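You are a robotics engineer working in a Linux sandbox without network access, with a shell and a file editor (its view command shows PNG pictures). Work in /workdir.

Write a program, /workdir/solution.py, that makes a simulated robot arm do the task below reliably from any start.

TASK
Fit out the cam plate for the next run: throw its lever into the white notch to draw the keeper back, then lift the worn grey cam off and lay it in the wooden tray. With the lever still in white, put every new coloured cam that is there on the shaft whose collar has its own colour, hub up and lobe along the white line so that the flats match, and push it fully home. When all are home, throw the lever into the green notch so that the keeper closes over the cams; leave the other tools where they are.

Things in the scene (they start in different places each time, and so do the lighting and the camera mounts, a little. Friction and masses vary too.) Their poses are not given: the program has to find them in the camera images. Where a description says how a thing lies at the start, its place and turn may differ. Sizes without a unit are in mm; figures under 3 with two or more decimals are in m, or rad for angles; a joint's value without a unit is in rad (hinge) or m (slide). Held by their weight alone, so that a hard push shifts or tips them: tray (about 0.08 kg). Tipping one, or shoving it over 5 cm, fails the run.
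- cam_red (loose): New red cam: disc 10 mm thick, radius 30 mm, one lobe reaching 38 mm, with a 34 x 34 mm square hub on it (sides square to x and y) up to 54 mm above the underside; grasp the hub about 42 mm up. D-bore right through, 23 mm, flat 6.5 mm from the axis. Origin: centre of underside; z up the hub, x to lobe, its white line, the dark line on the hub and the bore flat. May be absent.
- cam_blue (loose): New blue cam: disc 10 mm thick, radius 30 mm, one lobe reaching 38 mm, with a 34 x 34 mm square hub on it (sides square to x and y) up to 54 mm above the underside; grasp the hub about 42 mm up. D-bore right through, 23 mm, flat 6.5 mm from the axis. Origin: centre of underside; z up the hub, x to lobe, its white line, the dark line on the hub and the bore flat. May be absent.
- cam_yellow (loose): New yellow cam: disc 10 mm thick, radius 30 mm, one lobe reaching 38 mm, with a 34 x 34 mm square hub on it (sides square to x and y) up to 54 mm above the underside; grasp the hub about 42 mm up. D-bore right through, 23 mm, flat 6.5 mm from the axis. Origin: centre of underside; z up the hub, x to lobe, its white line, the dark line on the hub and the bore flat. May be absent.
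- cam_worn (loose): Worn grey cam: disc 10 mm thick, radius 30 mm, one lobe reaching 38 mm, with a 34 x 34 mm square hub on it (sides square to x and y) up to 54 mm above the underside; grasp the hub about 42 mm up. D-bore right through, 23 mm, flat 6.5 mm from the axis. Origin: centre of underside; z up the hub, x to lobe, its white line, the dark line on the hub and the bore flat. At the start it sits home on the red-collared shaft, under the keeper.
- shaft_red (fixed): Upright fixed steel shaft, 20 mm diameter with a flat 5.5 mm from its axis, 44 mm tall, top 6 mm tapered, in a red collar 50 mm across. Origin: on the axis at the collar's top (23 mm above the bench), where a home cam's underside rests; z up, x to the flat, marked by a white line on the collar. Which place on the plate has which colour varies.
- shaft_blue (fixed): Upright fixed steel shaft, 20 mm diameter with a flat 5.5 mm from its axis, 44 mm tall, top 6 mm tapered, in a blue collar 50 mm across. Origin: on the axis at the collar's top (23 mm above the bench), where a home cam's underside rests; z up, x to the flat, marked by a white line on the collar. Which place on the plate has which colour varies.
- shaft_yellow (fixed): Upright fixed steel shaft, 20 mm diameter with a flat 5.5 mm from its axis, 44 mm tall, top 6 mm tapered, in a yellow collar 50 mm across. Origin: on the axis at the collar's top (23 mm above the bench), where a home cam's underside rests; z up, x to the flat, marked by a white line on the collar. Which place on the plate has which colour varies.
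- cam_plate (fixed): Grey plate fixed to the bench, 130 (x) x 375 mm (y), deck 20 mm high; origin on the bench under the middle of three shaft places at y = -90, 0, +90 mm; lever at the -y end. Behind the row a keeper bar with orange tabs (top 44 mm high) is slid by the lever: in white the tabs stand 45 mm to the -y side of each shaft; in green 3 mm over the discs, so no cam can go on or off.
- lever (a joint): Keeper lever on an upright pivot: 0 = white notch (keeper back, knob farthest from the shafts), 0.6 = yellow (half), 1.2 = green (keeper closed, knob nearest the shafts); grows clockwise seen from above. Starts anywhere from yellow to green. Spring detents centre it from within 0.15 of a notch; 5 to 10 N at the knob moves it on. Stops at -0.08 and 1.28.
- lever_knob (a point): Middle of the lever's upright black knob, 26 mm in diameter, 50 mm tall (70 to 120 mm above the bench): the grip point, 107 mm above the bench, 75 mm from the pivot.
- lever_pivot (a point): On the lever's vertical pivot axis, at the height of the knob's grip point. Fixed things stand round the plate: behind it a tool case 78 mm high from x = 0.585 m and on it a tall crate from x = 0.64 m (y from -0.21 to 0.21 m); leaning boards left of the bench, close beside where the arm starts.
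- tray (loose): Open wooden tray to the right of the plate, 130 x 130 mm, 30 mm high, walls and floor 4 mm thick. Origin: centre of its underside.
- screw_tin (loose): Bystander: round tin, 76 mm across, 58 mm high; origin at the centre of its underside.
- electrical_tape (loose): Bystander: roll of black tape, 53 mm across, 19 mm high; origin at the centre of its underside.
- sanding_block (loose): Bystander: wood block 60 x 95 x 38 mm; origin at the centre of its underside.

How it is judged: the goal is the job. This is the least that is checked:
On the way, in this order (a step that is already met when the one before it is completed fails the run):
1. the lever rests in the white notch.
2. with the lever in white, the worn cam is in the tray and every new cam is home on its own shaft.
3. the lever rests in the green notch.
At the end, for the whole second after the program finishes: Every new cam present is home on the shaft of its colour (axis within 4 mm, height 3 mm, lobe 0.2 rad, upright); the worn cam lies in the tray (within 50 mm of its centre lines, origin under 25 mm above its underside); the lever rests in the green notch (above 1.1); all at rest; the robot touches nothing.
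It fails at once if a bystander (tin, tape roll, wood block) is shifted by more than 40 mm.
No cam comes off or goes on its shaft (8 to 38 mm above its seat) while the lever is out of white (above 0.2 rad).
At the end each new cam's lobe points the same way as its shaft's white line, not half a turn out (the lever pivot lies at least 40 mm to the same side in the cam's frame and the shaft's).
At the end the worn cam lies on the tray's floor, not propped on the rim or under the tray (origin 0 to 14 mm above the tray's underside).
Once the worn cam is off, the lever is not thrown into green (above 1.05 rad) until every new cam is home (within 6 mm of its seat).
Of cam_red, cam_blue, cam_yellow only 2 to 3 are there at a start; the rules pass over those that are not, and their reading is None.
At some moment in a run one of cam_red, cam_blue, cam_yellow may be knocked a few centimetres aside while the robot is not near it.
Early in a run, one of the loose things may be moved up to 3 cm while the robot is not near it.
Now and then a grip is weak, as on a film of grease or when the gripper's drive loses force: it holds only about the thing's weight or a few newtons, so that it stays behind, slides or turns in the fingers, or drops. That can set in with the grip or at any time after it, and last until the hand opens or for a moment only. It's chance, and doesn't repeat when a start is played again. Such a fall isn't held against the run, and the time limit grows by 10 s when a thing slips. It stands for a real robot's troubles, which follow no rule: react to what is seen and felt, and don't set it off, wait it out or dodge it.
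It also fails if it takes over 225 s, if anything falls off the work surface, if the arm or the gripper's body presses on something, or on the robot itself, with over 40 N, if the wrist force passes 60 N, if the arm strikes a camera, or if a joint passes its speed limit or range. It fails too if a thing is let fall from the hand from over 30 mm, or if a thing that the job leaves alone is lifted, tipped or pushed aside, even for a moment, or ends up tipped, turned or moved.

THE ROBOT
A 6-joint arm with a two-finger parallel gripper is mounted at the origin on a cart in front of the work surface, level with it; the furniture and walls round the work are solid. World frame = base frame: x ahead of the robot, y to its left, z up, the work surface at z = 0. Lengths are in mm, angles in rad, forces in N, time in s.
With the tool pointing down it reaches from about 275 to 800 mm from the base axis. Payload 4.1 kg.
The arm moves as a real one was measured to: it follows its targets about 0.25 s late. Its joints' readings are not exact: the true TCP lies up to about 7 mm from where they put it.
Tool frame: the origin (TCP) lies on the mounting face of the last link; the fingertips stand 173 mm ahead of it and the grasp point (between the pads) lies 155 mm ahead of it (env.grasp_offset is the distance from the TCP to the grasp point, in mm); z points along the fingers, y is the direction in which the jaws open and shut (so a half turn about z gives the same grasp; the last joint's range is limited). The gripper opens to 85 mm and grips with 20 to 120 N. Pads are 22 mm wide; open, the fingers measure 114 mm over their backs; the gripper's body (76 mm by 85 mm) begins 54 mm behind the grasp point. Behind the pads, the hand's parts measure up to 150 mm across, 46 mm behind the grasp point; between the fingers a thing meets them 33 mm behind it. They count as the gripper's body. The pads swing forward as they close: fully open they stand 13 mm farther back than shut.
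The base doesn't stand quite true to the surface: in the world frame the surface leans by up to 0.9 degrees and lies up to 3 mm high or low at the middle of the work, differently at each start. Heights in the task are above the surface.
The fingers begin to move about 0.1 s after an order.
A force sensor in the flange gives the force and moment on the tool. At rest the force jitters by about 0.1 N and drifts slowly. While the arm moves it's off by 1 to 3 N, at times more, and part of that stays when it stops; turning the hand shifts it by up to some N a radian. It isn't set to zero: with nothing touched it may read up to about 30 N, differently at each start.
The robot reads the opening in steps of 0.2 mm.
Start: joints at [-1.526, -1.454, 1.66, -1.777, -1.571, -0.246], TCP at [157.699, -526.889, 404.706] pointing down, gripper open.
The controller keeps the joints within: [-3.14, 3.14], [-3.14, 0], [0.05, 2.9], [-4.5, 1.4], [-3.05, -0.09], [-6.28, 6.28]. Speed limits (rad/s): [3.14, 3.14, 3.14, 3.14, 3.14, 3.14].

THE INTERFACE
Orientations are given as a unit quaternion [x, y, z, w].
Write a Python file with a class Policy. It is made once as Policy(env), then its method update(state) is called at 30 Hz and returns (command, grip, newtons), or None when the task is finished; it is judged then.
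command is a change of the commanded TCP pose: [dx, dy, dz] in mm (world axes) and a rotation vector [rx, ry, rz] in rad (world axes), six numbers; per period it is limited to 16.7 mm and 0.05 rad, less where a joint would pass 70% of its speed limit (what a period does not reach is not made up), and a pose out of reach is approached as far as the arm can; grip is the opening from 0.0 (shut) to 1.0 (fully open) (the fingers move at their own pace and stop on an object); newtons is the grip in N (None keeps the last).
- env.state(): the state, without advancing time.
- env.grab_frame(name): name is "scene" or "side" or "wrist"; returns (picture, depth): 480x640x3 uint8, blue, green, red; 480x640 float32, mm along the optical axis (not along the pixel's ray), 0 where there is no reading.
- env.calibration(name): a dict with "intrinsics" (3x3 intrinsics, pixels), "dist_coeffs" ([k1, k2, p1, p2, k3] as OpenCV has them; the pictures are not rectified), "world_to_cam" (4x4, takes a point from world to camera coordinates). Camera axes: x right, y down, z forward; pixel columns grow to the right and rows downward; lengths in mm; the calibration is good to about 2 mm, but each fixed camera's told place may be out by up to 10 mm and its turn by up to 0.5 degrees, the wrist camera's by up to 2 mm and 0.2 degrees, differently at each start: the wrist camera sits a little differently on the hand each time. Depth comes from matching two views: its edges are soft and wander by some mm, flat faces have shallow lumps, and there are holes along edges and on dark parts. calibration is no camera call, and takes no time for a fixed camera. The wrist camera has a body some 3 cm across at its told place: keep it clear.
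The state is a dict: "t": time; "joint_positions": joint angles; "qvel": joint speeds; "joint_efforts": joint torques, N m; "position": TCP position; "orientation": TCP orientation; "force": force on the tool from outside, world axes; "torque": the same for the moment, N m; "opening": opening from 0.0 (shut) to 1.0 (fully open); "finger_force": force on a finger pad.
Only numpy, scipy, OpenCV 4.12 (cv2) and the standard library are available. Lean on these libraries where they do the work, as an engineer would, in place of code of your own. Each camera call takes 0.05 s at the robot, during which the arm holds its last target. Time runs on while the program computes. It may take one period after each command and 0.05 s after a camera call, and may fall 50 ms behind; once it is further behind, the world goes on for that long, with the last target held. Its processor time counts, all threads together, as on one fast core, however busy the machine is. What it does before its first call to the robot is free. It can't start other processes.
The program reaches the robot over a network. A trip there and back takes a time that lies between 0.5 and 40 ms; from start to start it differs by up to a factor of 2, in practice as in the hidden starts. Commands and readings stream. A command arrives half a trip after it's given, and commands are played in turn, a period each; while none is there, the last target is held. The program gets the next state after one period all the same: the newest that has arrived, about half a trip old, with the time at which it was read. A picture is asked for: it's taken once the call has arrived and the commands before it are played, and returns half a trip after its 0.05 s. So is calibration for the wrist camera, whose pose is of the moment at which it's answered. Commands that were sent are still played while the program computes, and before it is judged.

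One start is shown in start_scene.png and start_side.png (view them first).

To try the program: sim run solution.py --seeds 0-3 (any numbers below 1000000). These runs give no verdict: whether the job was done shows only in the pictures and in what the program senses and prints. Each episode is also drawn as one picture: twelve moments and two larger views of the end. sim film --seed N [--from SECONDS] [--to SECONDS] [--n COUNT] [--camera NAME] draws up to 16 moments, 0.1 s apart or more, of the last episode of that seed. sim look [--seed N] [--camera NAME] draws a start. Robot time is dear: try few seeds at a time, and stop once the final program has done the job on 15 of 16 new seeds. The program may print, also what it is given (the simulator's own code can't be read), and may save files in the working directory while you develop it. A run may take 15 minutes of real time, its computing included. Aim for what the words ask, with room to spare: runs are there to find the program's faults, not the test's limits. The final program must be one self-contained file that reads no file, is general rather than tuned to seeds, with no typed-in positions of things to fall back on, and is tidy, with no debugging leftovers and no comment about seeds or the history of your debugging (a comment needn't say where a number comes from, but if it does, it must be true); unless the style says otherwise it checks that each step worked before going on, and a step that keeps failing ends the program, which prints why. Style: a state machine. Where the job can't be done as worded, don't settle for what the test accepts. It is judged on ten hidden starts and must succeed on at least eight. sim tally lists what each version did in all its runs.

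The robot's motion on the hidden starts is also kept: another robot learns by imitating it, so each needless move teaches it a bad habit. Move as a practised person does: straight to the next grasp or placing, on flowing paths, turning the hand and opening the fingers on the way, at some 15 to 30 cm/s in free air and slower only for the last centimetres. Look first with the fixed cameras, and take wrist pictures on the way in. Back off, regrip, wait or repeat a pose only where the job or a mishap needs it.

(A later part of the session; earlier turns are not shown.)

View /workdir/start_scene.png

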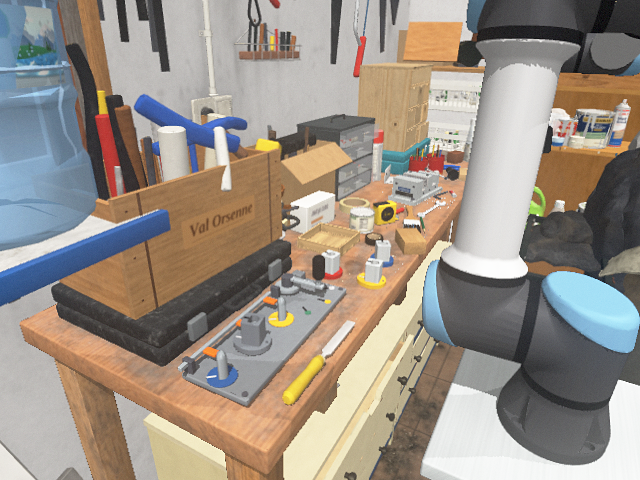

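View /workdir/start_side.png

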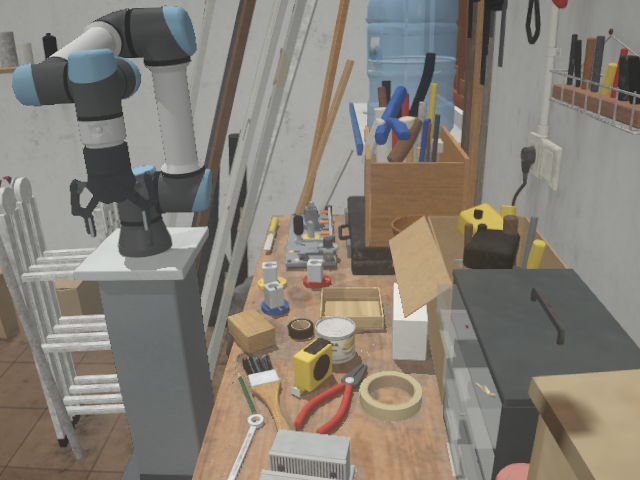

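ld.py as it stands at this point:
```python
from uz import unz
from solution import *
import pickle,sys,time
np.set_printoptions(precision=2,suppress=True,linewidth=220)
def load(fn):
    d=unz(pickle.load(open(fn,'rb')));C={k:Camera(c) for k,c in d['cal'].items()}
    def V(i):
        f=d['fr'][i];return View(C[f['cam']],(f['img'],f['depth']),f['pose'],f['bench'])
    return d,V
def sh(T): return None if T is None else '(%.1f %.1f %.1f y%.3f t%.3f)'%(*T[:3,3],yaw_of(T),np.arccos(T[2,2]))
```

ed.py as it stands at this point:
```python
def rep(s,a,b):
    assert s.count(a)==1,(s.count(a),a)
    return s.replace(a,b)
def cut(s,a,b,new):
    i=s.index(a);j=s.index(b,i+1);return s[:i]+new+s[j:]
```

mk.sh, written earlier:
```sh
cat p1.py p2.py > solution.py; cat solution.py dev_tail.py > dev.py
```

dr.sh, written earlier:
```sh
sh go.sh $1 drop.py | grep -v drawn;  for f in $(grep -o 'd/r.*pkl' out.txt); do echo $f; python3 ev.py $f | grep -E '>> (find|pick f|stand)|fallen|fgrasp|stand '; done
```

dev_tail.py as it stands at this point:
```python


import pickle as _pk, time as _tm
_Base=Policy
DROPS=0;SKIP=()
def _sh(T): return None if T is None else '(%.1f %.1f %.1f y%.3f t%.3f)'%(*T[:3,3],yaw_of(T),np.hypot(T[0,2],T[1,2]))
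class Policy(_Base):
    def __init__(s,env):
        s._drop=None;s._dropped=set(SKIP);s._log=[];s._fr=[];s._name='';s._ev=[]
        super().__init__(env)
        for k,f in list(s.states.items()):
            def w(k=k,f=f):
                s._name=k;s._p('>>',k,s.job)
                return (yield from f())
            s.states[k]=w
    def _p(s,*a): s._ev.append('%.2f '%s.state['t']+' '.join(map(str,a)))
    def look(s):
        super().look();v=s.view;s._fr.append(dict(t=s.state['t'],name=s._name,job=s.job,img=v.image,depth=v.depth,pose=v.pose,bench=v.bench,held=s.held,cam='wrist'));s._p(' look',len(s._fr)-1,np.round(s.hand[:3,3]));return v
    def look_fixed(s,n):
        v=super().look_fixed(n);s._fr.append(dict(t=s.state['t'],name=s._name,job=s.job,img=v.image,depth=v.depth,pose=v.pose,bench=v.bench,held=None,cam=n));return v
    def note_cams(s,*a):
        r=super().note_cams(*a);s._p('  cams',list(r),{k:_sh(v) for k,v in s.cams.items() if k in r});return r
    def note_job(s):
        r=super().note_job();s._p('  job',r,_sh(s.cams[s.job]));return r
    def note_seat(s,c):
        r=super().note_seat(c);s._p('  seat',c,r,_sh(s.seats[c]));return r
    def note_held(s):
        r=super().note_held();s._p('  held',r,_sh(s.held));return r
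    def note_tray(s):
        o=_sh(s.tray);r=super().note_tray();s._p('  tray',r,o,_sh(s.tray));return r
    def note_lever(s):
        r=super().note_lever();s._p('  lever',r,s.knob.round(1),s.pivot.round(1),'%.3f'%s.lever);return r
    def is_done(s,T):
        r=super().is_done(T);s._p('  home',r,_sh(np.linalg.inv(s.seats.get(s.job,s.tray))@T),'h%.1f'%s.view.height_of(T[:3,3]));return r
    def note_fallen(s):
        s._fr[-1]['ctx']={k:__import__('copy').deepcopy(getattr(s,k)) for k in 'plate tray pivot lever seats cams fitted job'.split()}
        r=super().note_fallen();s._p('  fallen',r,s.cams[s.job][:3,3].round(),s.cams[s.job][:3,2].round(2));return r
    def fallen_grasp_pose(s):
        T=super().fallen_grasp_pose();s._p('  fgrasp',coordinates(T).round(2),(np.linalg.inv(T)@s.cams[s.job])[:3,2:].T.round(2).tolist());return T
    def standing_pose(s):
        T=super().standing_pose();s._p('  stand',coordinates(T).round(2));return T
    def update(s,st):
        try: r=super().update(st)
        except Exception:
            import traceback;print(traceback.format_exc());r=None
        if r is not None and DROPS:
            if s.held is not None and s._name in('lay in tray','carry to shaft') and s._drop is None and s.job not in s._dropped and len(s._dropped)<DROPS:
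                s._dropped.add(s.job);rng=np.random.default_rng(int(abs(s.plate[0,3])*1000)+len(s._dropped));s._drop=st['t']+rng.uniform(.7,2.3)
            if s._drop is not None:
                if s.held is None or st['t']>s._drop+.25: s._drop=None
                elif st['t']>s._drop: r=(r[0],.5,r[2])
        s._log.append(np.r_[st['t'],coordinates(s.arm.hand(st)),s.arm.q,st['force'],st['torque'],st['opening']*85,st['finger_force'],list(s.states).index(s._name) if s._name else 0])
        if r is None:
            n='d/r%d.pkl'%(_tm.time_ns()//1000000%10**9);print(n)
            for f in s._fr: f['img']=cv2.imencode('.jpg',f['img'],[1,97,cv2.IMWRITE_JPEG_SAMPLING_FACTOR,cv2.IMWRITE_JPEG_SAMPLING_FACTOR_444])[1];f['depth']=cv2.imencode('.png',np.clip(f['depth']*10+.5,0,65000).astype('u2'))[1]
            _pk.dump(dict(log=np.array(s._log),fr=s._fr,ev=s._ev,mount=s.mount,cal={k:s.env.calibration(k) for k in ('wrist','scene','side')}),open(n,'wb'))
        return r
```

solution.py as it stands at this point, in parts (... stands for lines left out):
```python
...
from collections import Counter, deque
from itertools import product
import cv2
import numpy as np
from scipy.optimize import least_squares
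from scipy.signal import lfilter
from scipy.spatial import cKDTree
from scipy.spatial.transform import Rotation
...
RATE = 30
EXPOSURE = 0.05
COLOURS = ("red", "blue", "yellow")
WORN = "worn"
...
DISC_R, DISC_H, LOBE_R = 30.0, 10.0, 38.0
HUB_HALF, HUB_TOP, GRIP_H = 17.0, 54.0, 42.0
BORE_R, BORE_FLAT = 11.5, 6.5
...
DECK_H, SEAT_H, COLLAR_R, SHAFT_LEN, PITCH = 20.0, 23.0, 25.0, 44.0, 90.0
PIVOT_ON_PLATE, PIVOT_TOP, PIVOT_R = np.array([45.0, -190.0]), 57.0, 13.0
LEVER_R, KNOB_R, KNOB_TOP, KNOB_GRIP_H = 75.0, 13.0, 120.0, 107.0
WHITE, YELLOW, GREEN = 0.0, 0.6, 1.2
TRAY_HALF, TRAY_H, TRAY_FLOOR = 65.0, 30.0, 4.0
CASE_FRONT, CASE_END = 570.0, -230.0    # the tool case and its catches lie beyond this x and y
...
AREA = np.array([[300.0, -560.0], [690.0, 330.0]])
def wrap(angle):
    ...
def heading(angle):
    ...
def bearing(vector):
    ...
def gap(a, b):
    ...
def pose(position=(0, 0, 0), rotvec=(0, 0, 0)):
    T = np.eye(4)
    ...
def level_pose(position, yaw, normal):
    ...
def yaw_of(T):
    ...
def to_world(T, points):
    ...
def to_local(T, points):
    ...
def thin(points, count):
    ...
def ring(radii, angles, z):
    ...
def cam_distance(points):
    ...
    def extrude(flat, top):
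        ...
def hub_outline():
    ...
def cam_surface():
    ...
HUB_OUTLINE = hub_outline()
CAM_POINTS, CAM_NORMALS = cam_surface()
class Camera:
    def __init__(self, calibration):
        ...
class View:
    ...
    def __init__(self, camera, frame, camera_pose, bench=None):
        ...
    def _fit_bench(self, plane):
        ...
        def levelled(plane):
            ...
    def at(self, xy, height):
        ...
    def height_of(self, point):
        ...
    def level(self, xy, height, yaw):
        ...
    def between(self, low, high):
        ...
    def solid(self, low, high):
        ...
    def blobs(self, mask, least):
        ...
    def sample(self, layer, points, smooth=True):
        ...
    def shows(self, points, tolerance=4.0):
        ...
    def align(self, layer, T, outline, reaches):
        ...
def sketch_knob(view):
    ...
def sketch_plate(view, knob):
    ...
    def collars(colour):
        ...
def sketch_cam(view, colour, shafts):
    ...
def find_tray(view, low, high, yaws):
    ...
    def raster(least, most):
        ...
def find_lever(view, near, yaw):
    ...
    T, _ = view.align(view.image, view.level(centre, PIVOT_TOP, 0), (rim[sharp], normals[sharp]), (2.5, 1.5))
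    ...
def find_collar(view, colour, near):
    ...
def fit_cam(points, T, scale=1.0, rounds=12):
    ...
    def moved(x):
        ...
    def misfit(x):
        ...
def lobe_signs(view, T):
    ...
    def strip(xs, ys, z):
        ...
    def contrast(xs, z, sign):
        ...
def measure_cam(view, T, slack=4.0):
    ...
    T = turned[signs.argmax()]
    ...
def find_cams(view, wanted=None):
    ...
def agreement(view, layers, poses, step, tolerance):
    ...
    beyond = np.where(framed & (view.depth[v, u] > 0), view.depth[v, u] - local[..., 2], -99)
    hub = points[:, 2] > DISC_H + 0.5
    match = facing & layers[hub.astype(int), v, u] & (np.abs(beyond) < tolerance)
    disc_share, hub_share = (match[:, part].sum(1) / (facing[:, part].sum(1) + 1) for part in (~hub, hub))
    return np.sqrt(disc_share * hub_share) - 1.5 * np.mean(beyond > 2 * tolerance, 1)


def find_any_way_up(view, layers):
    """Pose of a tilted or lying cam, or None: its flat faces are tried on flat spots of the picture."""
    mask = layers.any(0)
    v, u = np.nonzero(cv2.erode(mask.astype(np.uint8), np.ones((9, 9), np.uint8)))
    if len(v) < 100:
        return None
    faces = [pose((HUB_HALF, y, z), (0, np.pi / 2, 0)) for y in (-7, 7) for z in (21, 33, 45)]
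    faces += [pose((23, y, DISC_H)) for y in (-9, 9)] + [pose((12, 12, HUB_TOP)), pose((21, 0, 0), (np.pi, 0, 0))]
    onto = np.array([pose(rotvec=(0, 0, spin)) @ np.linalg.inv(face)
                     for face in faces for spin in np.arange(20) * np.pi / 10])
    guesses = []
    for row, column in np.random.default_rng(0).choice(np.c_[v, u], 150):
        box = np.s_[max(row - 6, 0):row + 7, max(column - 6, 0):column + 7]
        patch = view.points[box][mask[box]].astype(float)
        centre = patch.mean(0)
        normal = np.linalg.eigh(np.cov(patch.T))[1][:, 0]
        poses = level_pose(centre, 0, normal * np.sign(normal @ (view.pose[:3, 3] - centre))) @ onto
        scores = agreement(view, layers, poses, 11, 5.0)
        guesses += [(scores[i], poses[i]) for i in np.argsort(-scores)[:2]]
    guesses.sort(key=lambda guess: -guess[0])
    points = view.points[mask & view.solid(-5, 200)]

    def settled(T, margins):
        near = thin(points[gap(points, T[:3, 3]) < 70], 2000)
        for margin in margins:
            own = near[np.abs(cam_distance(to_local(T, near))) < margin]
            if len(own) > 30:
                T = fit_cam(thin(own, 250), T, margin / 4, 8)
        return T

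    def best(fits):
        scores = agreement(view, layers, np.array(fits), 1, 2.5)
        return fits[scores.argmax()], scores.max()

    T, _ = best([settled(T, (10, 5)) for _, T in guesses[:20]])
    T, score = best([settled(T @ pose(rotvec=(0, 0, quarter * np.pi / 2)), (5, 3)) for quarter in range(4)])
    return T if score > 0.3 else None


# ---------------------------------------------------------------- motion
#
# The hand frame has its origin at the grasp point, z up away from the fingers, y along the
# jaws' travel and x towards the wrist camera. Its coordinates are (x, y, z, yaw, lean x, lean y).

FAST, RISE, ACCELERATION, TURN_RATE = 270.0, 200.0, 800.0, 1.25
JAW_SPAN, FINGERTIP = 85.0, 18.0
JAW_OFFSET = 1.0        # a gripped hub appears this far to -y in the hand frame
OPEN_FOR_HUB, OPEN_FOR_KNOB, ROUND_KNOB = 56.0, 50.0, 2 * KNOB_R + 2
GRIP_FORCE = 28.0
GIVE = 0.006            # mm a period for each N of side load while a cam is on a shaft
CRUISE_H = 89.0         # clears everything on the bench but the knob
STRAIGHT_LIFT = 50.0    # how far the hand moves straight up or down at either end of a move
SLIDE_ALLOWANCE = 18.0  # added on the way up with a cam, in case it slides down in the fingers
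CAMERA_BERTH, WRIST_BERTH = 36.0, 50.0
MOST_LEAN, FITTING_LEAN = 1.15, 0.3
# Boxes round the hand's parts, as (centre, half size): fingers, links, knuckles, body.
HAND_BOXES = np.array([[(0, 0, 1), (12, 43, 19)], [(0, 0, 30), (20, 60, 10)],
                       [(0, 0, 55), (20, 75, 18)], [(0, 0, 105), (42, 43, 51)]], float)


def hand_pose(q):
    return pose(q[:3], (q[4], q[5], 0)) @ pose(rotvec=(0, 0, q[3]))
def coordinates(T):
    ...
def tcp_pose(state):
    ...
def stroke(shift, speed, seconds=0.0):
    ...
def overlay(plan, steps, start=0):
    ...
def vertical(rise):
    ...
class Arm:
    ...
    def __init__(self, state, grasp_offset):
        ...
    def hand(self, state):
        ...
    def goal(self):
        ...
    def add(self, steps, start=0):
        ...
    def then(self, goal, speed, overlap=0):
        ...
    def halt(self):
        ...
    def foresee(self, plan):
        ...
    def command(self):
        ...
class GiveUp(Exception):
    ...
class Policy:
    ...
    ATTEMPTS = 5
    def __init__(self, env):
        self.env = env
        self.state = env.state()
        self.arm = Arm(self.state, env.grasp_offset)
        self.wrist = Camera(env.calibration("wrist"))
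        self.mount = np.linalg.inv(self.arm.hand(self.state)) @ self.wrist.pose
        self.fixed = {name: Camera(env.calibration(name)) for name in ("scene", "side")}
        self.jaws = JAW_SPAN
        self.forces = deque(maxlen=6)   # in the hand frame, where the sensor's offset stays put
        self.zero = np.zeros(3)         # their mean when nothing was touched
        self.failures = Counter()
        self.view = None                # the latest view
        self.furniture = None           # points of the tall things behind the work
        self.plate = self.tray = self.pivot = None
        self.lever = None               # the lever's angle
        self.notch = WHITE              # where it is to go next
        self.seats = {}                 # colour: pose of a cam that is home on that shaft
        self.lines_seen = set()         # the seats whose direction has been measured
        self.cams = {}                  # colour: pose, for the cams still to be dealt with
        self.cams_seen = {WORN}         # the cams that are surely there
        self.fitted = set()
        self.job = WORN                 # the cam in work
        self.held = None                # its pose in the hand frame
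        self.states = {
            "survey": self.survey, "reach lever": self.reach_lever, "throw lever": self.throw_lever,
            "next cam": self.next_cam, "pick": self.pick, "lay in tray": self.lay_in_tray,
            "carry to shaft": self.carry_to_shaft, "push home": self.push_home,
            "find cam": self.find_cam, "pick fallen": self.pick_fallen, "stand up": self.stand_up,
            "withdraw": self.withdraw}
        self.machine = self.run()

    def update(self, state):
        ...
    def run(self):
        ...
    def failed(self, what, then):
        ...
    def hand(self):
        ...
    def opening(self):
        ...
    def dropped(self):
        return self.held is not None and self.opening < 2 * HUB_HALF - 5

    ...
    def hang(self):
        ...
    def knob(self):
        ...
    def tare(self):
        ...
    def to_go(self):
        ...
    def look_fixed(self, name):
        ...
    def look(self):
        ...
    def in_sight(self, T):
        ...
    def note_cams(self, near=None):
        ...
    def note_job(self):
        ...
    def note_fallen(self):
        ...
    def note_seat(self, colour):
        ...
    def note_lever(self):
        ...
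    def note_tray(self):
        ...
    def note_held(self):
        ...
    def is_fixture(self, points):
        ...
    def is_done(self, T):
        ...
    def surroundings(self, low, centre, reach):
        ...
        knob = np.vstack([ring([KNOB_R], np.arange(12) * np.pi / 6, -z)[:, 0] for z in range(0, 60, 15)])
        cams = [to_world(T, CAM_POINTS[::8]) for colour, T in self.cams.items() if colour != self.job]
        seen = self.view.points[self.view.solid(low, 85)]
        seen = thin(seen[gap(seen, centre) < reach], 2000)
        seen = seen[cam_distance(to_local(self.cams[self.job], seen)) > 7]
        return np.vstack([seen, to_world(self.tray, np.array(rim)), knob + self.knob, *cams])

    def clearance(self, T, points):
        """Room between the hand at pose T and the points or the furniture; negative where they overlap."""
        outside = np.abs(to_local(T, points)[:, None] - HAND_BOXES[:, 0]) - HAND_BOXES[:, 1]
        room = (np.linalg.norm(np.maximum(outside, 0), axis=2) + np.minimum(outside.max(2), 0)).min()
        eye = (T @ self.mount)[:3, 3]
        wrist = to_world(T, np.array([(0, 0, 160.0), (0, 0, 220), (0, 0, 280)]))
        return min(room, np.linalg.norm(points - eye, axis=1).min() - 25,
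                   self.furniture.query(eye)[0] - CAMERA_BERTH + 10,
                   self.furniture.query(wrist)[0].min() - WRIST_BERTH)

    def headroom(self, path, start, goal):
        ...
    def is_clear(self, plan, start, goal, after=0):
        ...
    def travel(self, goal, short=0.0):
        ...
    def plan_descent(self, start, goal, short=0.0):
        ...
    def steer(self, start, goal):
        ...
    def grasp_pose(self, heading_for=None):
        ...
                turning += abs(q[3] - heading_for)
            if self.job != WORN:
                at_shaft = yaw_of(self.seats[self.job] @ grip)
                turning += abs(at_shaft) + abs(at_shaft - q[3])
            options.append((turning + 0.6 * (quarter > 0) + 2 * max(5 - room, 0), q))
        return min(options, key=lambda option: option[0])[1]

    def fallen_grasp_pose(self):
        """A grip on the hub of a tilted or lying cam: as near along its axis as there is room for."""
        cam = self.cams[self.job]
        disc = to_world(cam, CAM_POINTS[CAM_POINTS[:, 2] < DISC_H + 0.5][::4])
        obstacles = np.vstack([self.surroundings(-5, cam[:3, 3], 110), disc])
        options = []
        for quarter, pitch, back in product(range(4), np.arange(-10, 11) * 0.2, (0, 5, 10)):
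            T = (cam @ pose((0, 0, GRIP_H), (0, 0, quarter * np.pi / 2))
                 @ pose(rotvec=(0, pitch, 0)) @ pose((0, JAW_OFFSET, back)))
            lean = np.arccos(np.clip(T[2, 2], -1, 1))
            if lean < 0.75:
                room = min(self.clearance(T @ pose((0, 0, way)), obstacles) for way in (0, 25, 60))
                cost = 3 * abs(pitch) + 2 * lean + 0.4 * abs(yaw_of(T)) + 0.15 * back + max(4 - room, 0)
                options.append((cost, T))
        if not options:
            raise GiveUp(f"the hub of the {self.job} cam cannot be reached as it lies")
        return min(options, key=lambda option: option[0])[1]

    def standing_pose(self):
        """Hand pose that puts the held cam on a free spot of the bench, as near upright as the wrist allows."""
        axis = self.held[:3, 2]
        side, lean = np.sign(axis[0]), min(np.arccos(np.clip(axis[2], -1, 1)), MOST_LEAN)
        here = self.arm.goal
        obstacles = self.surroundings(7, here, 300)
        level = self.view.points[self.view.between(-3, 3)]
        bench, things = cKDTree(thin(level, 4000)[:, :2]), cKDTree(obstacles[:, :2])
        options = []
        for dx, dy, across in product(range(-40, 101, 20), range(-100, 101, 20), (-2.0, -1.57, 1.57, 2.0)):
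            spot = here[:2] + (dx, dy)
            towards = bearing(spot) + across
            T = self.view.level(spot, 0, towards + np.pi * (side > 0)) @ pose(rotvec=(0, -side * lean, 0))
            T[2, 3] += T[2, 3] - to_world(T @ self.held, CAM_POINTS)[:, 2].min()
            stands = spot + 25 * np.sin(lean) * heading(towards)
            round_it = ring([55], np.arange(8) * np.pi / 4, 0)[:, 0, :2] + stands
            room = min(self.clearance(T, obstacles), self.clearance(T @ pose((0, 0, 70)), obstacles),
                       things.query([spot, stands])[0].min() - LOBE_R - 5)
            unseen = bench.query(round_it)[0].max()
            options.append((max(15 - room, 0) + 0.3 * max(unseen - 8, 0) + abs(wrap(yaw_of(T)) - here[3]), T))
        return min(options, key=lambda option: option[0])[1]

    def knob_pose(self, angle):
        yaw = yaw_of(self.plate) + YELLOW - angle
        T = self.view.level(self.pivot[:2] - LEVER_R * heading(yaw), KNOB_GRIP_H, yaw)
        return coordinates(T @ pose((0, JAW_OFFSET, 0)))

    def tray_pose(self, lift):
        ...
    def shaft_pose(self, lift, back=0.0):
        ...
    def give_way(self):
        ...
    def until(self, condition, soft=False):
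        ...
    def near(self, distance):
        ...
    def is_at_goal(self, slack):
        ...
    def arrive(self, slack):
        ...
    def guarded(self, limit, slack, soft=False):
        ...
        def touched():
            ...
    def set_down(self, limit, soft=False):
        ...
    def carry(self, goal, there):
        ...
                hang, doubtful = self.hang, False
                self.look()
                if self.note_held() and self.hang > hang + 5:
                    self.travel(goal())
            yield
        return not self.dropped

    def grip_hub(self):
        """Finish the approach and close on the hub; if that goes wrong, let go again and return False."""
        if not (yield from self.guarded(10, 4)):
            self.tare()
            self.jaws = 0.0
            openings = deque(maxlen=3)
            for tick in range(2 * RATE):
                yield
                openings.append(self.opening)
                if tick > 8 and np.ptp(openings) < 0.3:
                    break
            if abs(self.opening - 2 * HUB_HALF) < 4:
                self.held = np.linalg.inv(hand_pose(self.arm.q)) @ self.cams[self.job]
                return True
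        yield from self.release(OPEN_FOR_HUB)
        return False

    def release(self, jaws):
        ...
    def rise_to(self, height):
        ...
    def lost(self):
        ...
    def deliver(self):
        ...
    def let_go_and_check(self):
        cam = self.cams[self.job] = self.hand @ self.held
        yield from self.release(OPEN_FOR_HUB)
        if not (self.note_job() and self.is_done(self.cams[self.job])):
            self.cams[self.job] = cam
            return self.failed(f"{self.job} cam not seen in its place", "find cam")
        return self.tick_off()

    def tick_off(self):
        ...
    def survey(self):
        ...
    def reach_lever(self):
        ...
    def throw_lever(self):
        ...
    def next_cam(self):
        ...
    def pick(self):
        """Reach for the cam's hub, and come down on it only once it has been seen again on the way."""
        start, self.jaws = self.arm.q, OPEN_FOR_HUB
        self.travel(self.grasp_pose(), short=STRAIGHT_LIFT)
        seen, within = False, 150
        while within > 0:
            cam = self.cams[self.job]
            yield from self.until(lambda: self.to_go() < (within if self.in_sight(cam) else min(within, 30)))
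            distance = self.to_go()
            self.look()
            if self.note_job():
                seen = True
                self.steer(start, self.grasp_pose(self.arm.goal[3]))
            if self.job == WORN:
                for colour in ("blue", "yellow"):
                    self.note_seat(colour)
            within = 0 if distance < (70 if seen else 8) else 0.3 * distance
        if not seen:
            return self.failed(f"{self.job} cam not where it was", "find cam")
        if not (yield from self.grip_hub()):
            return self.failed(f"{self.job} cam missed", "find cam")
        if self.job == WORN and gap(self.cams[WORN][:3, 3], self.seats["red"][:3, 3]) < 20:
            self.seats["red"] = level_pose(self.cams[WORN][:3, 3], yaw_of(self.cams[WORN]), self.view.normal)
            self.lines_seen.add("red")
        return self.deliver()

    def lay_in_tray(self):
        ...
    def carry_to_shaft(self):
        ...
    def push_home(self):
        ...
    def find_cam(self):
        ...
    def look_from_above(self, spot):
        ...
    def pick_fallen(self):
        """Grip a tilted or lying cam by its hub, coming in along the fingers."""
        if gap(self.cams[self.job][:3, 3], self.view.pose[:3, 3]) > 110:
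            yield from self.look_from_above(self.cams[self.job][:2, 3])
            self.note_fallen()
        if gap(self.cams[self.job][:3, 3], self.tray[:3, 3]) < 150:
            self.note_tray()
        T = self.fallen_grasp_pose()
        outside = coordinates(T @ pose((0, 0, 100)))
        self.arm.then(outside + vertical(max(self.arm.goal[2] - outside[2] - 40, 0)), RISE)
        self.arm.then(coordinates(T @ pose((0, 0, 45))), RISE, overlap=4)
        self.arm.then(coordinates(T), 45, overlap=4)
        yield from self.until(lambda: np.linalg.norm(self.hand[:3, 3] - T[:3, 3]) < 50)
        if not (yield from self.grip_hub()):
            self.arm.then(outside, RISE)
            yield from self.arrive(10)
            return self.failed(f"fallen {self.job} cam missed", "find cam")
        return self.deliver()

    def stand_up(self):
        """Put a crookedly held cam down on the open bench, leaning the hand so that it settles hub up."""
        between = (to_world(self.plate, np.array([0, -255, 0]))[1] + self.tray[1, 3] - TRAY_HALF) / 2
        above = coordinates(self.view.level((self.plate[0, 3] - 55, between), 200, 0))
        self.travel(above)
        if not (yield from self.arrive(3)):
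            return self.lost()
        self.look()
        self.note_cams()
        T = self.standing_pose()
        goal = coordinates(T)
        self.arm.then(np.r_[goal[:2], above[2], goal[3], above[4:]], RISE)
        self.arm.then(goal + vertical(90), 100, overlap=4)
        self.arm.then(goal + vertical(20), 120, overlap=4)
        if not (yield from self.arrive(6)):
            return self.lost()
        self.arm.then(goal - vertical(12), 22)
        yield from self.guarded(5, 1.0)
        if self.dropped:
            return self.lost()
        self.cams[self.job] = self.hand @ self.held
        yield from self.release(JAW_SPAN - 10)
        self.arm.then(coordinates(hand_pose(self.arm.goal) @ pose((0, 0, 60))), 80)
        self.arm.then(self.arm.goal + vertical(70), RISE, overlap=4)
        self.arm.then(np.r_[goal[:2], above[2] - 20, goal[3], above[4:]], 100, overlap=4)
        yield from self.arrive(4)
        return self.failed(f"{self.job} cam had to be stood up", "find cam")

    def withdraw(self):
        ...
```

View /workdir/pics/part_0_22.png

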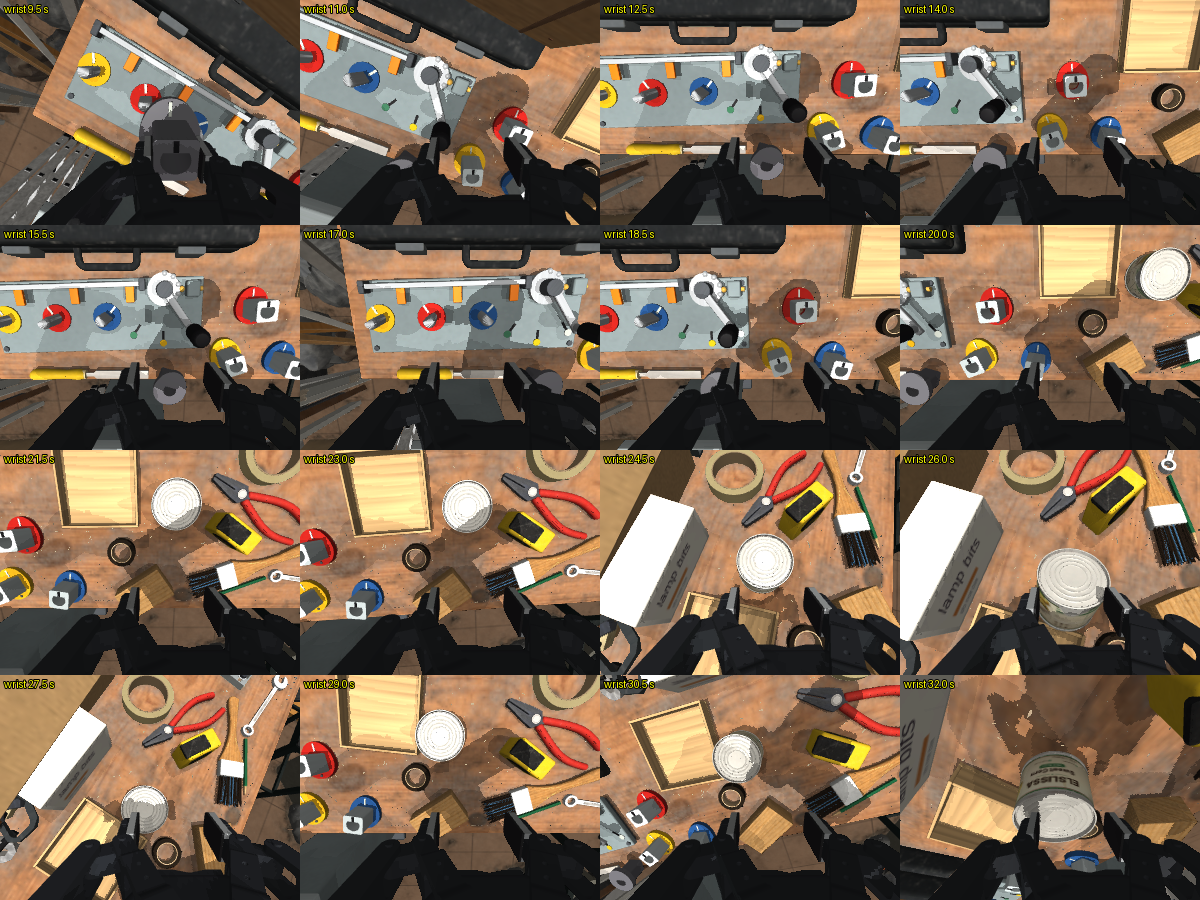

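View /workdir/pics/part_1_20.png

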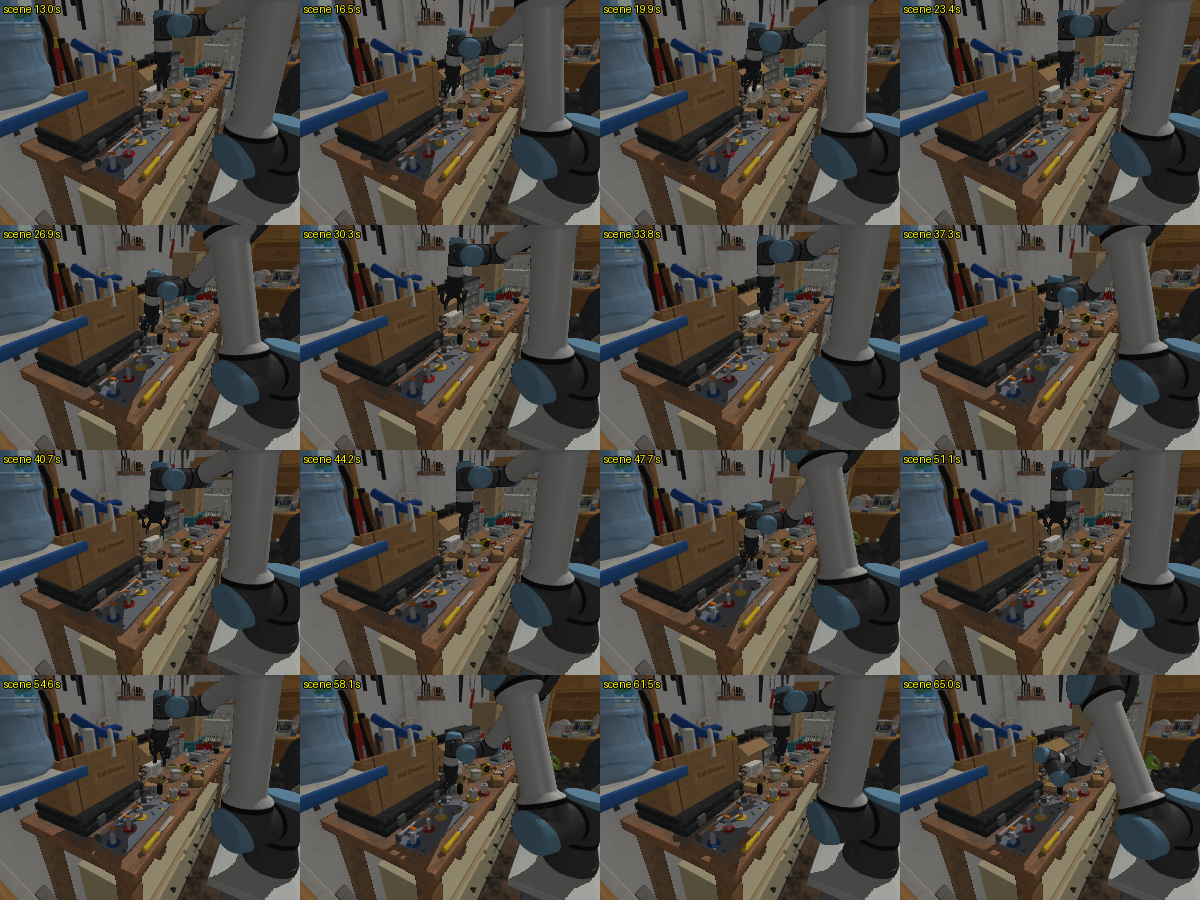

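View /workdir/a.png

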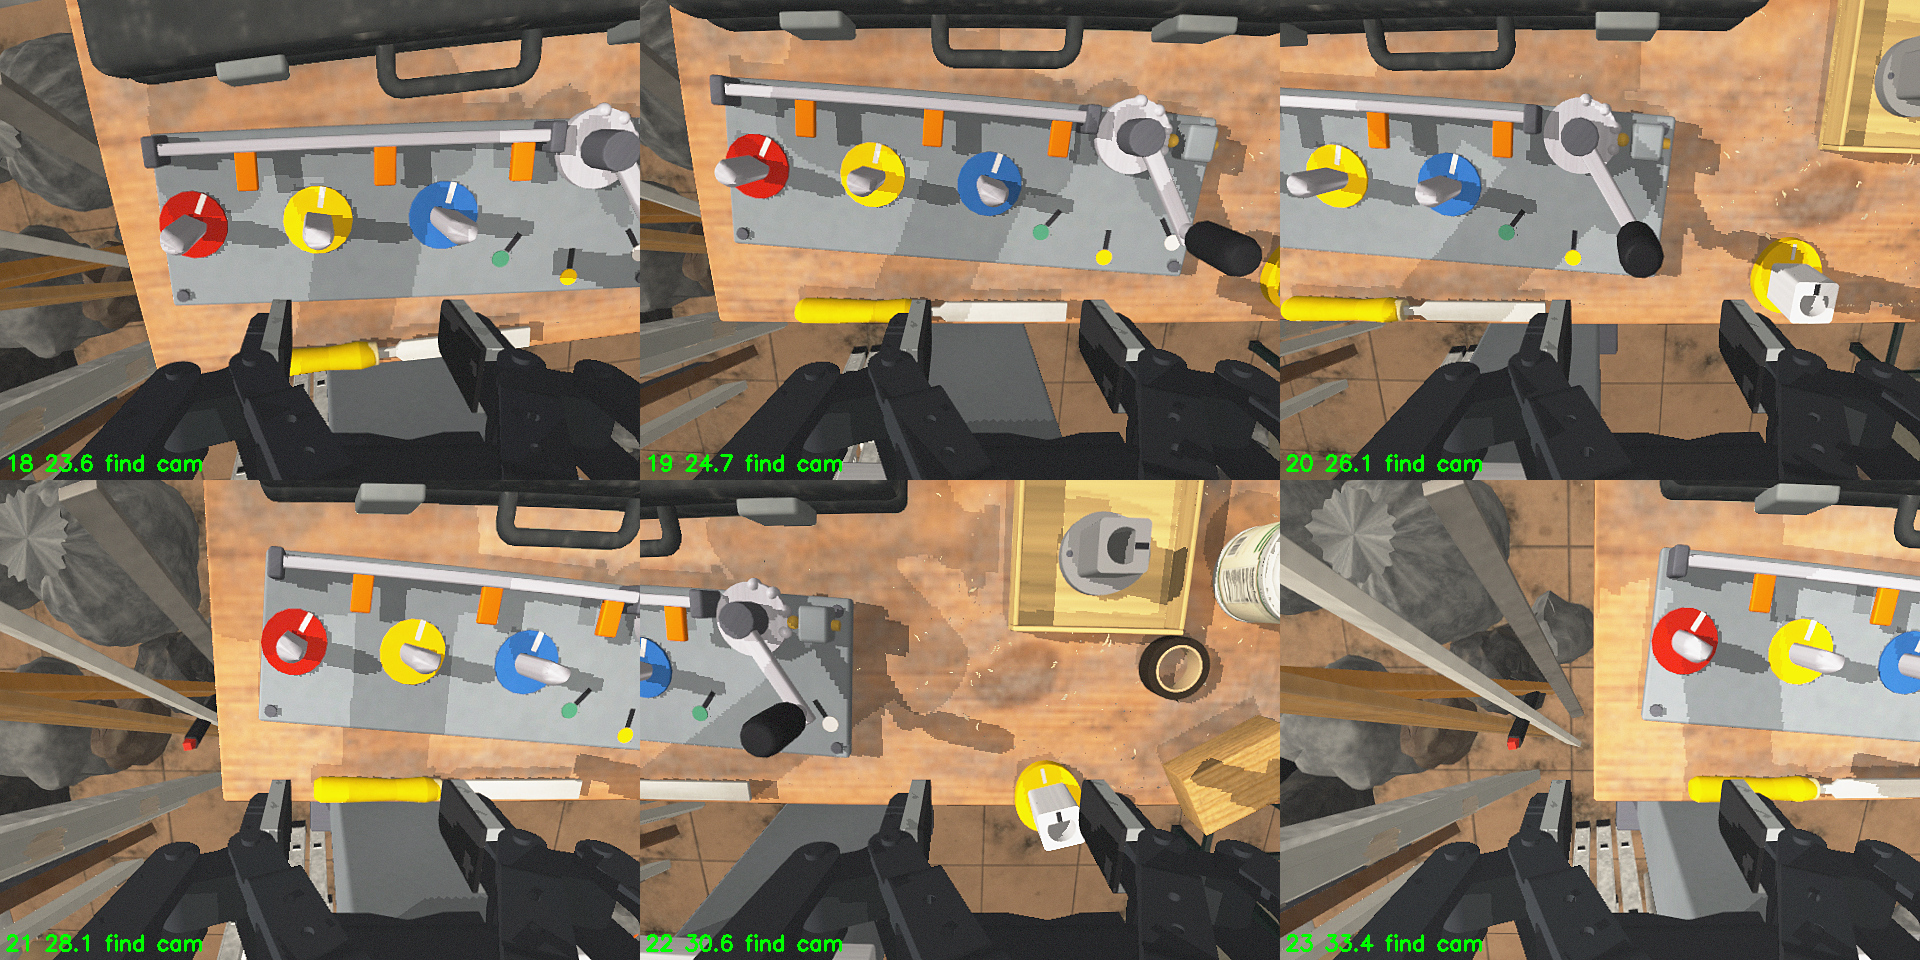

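```bash
cd /workdir; cat > t8.py <<'E'
from ld import *
def mkP(fn,i):
    d,V=load(fn);P=Policy.__new__(Policy);P.__dict__.update(d['fr'][i]['ctx']);P.view=V(i);P.mount=d['mount'];sc=V(0)
    P.furniture=cKDTree(thin(sc.points[sc.between(85,450)&(sc.points[...,0]>P.plate[0,3]+80)],8000));return P
if __name__=='__main__':
  for fn,i in (('d/r220132151.pkl',11),('d/r220134361.pkl',12)):
    P=mkP(fn,i);P.note_fallen();t=time.time();T=P.fallen_grasp_pose();cam=P.cams[P.job];print(time.time()-t,cam,coordinates(T),(np.linalg.inv(T)@cam)[:3,2:].T)
    ob=P.surroundings(-5,cam[:3,3],110);print([P.clearance(T@pose((0,0,w)),ob) for w in (0,25,60)])
    print(P.furniture.query((T@P.mount)[:3,3])[0],P.furniture.query(to_world(T,np.array([(0,0,160.),(0,0,220),(0,0,280)])))[0])
    o=np.abs(to_local(T,ob)[:,None]-HAND_BOXES[:,0])-HAND_BOXES[:,1];print(o.max(2).min(0),ob[o.max(2).argmin(0)])
E
python3 t8.py; sim film --seed 20 --from 16 --to 20 --n 8 --camera wrist
```

View /workdir/pics/part_2_20.png

```text
0.1945338249206543 [[  -0.01   -0.46    0.89  528.21]
 [   0.9    -0.39   -0.2  -156.56]
 [   0.44    0.79    0.42   36.42]
 [   0.      0.      0.      1.  ]] [ 565.41 -165.68   53.69    3.13    0.45   -0.12] [[ -0.93   0.     0.36]
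 [ 39.15  -1.   -15.22]]
[np.float64(-3.056870765388048), np.float64(5.719642666602393), np.float64(11.618206816150751)]
135.65682070516183 [ 70.03  85.3  105.36]
[-3.06  1.22  2.59  8.56] [[ 574.62 -138.13   62.16]
 [ 583.81 -172.42   78.94]
 [ 583.99 -210.3    75.89]
 [ 596.93 -213.56   85.13]]
0.21685528755187988 [[  -0.15    0.83   -0.53  601.43]
 [   0.25    0.55    0.79 -321.58]
 [   0.96   -0.02   -0.29   41.43]
 [   0.      0.      0.      1.  ]] [ 579.85 -287.68   29.17   -0.98   -0.23   -0.14] [[-1.    0.   -0.03]
 [41.98 -1.    1.23]]
[np.float64(-7.739721028376916), np.float64(-7.004985387389707), np.float64(14.44708921600008)]
64.59183501729994 [64.93 64.45 68.75]
[-7.74  2.51  1.23 -0.6 ] [[ 559.38 -300.43   42.04]
 [ 518.33 -300.43   41.77]
 [ 615.6  -222.5    73.7 ]
 [ 585.44 -218.27   76.05]]
picture: /workdir/pics/part_2_20.png
```

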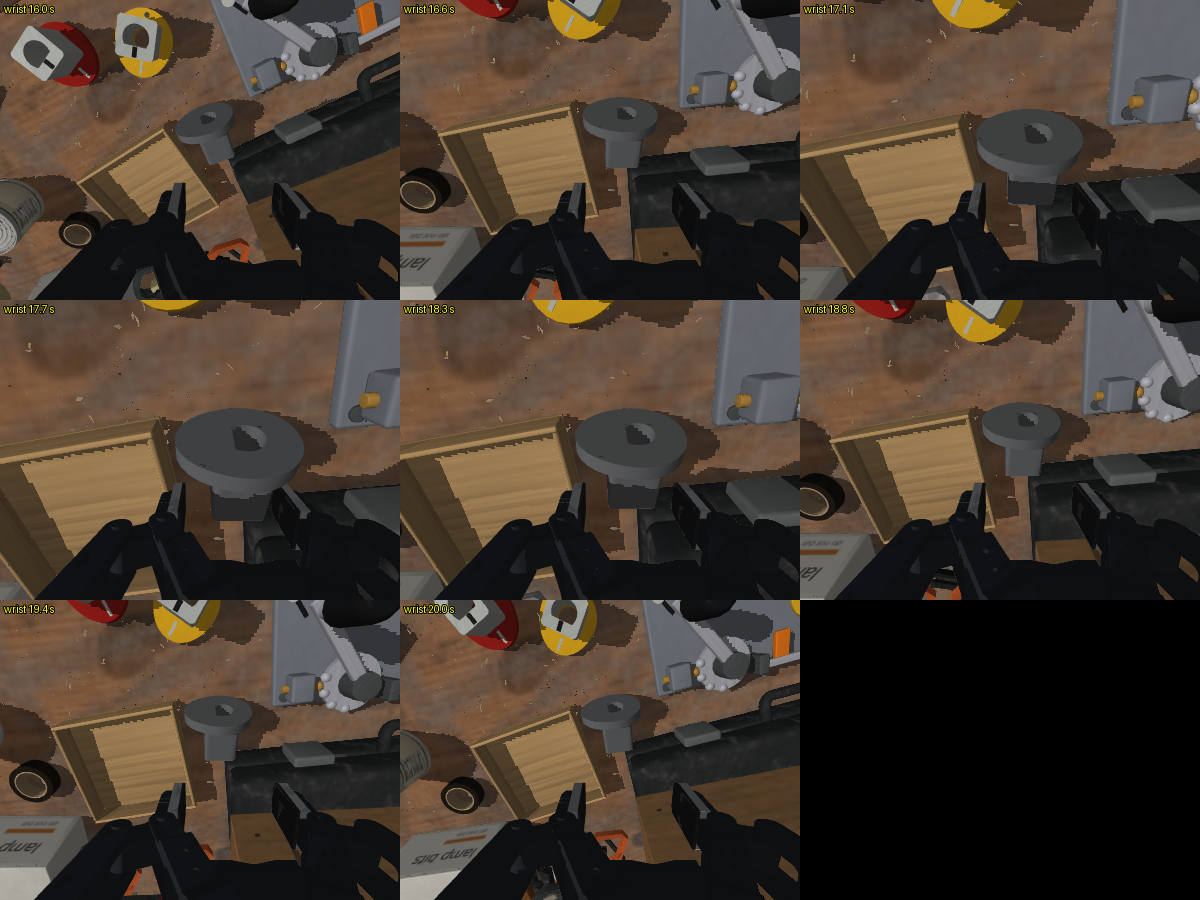

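```bash
cd /workdir; python3 - <<'E'
from ed import *
s=open('p1.py').read()
s=rep(s,'''        scores = agreement(view, layers, np.array(fits), 1, 2.5)
''','''        # A cam fitted into some bigger thing leaves that thing's points all round it.
        distances = [np.abs(cam_distance(to_local(T, thin(points, 4000)))) for T in fits]
        strays = [np.sum((d > 4) & (d < 20)) / (np.sum(d < 20) + 1) for d in distances]
        scores = agreement(view, layers, np.array(fits), 1, 2.5) - 0.7 * np.array(strays)
''')
s=rep(s,"score > 0.3 ","score > 0.33 ")
open('p1.py','w').write(s)
s=open('p2.py').read()
s=rep(s,"OPEN_FOR_HUB, OPEN_FOR_KNOB, ROUND_KNOB = 56.0, 50.0, 2 * KNOB_R + 2","OPEN_FOR_HUB, OPEN_FOR_RIM, OPEN_FOR_KNOB, ROUND_KNOB = 56.0, 28.0, 50.0, 2 * KNOB_R + 2")
s=rep(s,"MOST_LEAN, FITTING_LEAN = 1.15, 0.3","STANDING_LEAN, FITTING_LEAN = 0.9, 0.3")
s=rep(s,"as (centre, half size): fingers","as (centre, half size) when open for a hub: fingers")
s=rep(s,"self.opening < 2 * HUB_HALF - 5","self.opening < self.width - 5")
s=rep(s,"        self.held = None                # its pose in the hand frame\n","        self.held = None                # its pose in the hand frame\n        self.width = 2 * HUB_HALF       # its thickness where it is gripped\n")
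s=rep(s,"def clearance(self, T, points):","def clearance(self, T, points, jaws=OPEN_FOR_HUB):")
s=rep(s,"        outside = np.abs(to_local(T, points)[:, None] - HAND_BOXES[:, 0]) - HAND_BOXES[:, 1]\n",'''        halves = HAND_BOXES[:, 1] - np.outer((0.5, 0.4, 0.25, 0), (0, OPEN_FOR_HUB - jaws, 0))
        outside = np.abs(to_local(T, points)[:, None] - HAND_BOXES[:, 0]) - halves
''')
s=cut(s,"    def fallen_grasp_pose","    def knob_pose",'''    def fallen_grip(self):
        """Hand pose, opening and gripped width for a tilted or lying cam: by the hub, or by the disc's rim."""
        cam = self.cams[self.job]
        around = self.surroundings(-5, cam[:3, 3], 110)
        disc = to_world(cam, CAM_POINTS[CAM_POINTS[:, 2] < DISC_H + 0.5][::4])
        grips = []
        for turn, tip in product(np.arange(4) * np.pi / 2, np.arange(-5, 6) * 0.2):
            side = cam @ pose(rotvec=(0, 0, turn))
            for back in (0, 6):
                T = side @ pose((0, 0, GRIP_H), (0, tip, 0)) @ pose((0, JAW_OFFSET, back))
                grips.append((3 * abs(tip) + 0.15 * back, T, OPEN_FOR_HUB, 2 * HUB_HALF, np.vstack([around, disc])))
            reach = FINGERTIP + 1.5 + HUB_HALF * np.cos(tip) + HUB_HALF * np.sin(abs(tip))
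            for flip in (0, np.pi) if abs(tip) < 0.3 else ():
                T = side @ pose((0, 0, DISC_H / 2), (0, 0, tip)) @ pose(rotvec=(np.pi / 2, 0, 0))
                T = T @ pose(rotvec=(0, 0, flip)) @ pose((0, JAW_OFFSET, reach))
                grips.append((2.5 + 6 * abs(tip), T, OPEN_FOR_RIM, DISC_H, around))
        options = []
        for cost, T, jaws, width, obstacles in grips:
            lean = np.arccos(np.clip(T[2, 2], -1, 1))
            # Leaning towards the base brings the arm's wrist down on the work.
            if lean < 0.8 and T[:2, 2] @ heading(bearing(T[:2, 3])) > -0.45:
                room = min(self.clearance(T @ pose((0, 0, way)), obstacles, jaws) for way in (0, 25, 60))
                if room > -3:
                    options.append((cost + 2 * lean + 0.4 * abs(yaw_of(T)) + max(4 - room, 0), T, jaws, width))
        if not options:
            raise GiveUp(f"there is no room to grip the {self.job} cam as it lies")
        return min(options, key=lambda option: option[0])[1:]

    def standing_pose(self):
        """Hand pose that puts the held cam on a free spot of the bench, near enough upright to settle so."""
        axis = self.held[:3, 2]
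        lean = min(np.arccos(np.clip(axis[2], -1, 1)), STANDING_LEAN)
        tip = pose(rotvec=(*-lean * heading(bearing(axis) + np.pi / 2), 0))
        here = self.arm.goal
        obstacles = self.surroundings(7, here, 300)
        level = self.view.points[self.view.between(-3, 3)]
        bench, things = cKDTree(thin(level, 4000)[:, :2]), cKDTree(obstacles[:, :2])
        options = []
        # The hand leans across the arm's reach, which takes only its last joint but one.
        for dx, dy, across in product(range(-40, 101, 20), range(-100, 101, 20), (-1.9, -1.3, 1.3, 1.9)):
            spot = here[:2] + (dx, dy)
            towards = bearing(spot) + across
            T = self.view.level(spot, 0, towards + np.pi - bearing(axis)) @ tip
            shape = to_world(T @ self.held, CAM_POINTS)
            foot = shape[shape[:, 2].argmin()]
            T[2, 3] += T[2, 3] - foot[2]
            stands = foot[:2] + DISC_R * heading(towards) if lean == STANDING_LEAN else (T @ self.held)[:2, 3]
            room = min(self.clearance(T, obstacles), things.query([foot[:2], stands])[0].min() - LOBE_R - 5)
            unseen = bench.query(ring([55], np.arange(8) * np.pi / 4, 0)[:, 0, :2] + stands)[0].max()
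            options.append((max(15 - room, 0) + 0.3 * max(unseen - 8, 0) + abs(wrap(yaw_of(T)) - here[3]), T))
        return min(options, key=lambda option: option[0])[1]

''')
s=rep(s,"def grip_hub(self):","def grip(self, width):")
s=rep(s,"close on the hub; if","close on the cam; if")
s=rep(s,"        if not (yield from self.guarded(10, 4)):\n","        jaws, self.width = self.jaws, width\n        if not (yield from self.guarded(10, 4)):\n")
s=rep(s,"abs(self.opening - 2 * HUB_HALF) < 4","abs(self.opening - width) < 4")
s=rep(s,"        yield from self.release(OPEN_FOR_HUB)\n        return False","        yield from self.release(jaws)\n        return False")
s=rep(s,'''self.grip_hub()):
            return self.failed(f"{self.job} cam missed"''','''self.grip(2 * HUB_HALF)):
            return self.failed(f"{self.job} cam missed"''')
s=rep(s,"self.grip_hub()","self.grip(width)")
s=rep(s,"T = self.fallen_grasp_pose()","T, self.jaws, width = self.fallen_grip()")
s=rep(s,"lying cam by its hub, coming","lying cam, coming")
s=rep(s,'''            return self.failed(f"fallen {self.job} cam missed", "find cam")
''','''            return self.failed(f"fallen {self.job} cam missed", "find cam")
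        self.arm.then(self.arm.goal + vertical(30), 60)
        if not (yield from self.arrive(10)):
            return self.lost()
''')
s=rep(s,"self.release(JAW_SPAN - 10)","self.release(self.width + 22)")
open('p2.py','w').write(s)
s=open('dev_tail.py').read()
s=cut(s,"    def fallen_grasp_pose","    def standing_pose",'''    def fallen_grip(s):
        r=super().fallen_grip();T=r[0];s._p('  fgrasp',coordinates(T).round(2),r[1:],(np.linalg.inv(T)@s.cams[s.job])[:3,2:].T.round(2).tolist());return r
''')
s=rep(s,"rng.uniform(.7,2.3)","rng.uniform(*WHEN)")
s=rep(s,"SKIP=()","SKIP=();WHEN=(.7,2.3)")
s=rep(s,"    def _p(s,*a): s._ev.append('%.2f '%s.state['t']+' '.join(map(str,a)))","    def _p(s,*a):\n        s._ev.append('%.2f '%s.state['t']+' '.join(map(str,a)))\n        if DROPS and a[0] in('  fallen','  fgrasp','  stand'): print(s._ev[-1])")
open('dev_tail.py','w').write(s)
E
sed -i 's/;  for f.*//' dr.sh; sh mk.sh; cat > t9.py <<'E'
from t8 import *
import solution as S
src=open('solution.py').read().replace("    return T if score > 0.33","    print('   score %.2f'%score)\n    return T if score > 0.33");exec(src[src.index('def find_any_way_up'):src.index('# ---------------------------------------------------------------- motion')],S.__dict__)
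for fn,i in (('d/r220132151.pkl',11),('d/r220132151.pkl',12),('d/r220132151.pkl',14),('d/r220134361.pkl',12),('d/r220134361.pkl',14)):
    P=mkP(fn,i);print(fn,i)
    if P.note_fallen():
        cam=P.cams['worn']
        try: T,j,w=P.fallen_grip();print(coordinates(T),j,(np.linalg.inv(T)@cam)[:3,2:].T.tolist())
        except GiveUp as e: print(e)
        P.cams['x']=cam;print(' without the cam:',P.note_fallen())
E
python3 t9.py
```

```text
d/r220132151.pkl 11
   score 0.58
[ 514.79 -171.68   67.07    1.47    0.42   -0.5 ] 28.0 [[1.4985484180461924e-16, -1.0, 8.70536623554817e-17], [0.0, 4.0, -36.499999999999986]]
   score -0.38
 without the cam: False
d/r220132151.pkl 12
   score 0.48
[ 515.83 -172.67   66.58   -1.69    0.44   -0.5 ] 28.0 [[2.4099029064456636e-17, 1.0000000000000002, -7.210170382423045e-17], [-4.263256414560601e-14, -5.999999999999886, -36.50000000000006]]
   score 0.30
 without the cam: False
d/r220132151.pkl 14
   score 0.13
d/r220134361.pkl 12
   score 0.53
[ 593.83 -309.25   75.17   -2.55   -0.25   -0.15] 28.0 [[1.544202992882189e-16, -1.0, -2.780790919306647e-17], [-1.1368683772161603e-13, 4.0, -36.49999999999994]]
   score -0.03
 without the cam: False
d/r220134361.pkl 14
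   score 0.58
[ 592.8  -310.38   74.04   -2.51   -0.23   -0.17] 28.0 [[2.8080074105796026e-16, -0.9999999999999999, 2.0807097285796646e-17], [-5.684341886080802e-14, 4.0, -36.49999999999997]]
   score 0.03
 without the cam: False
```

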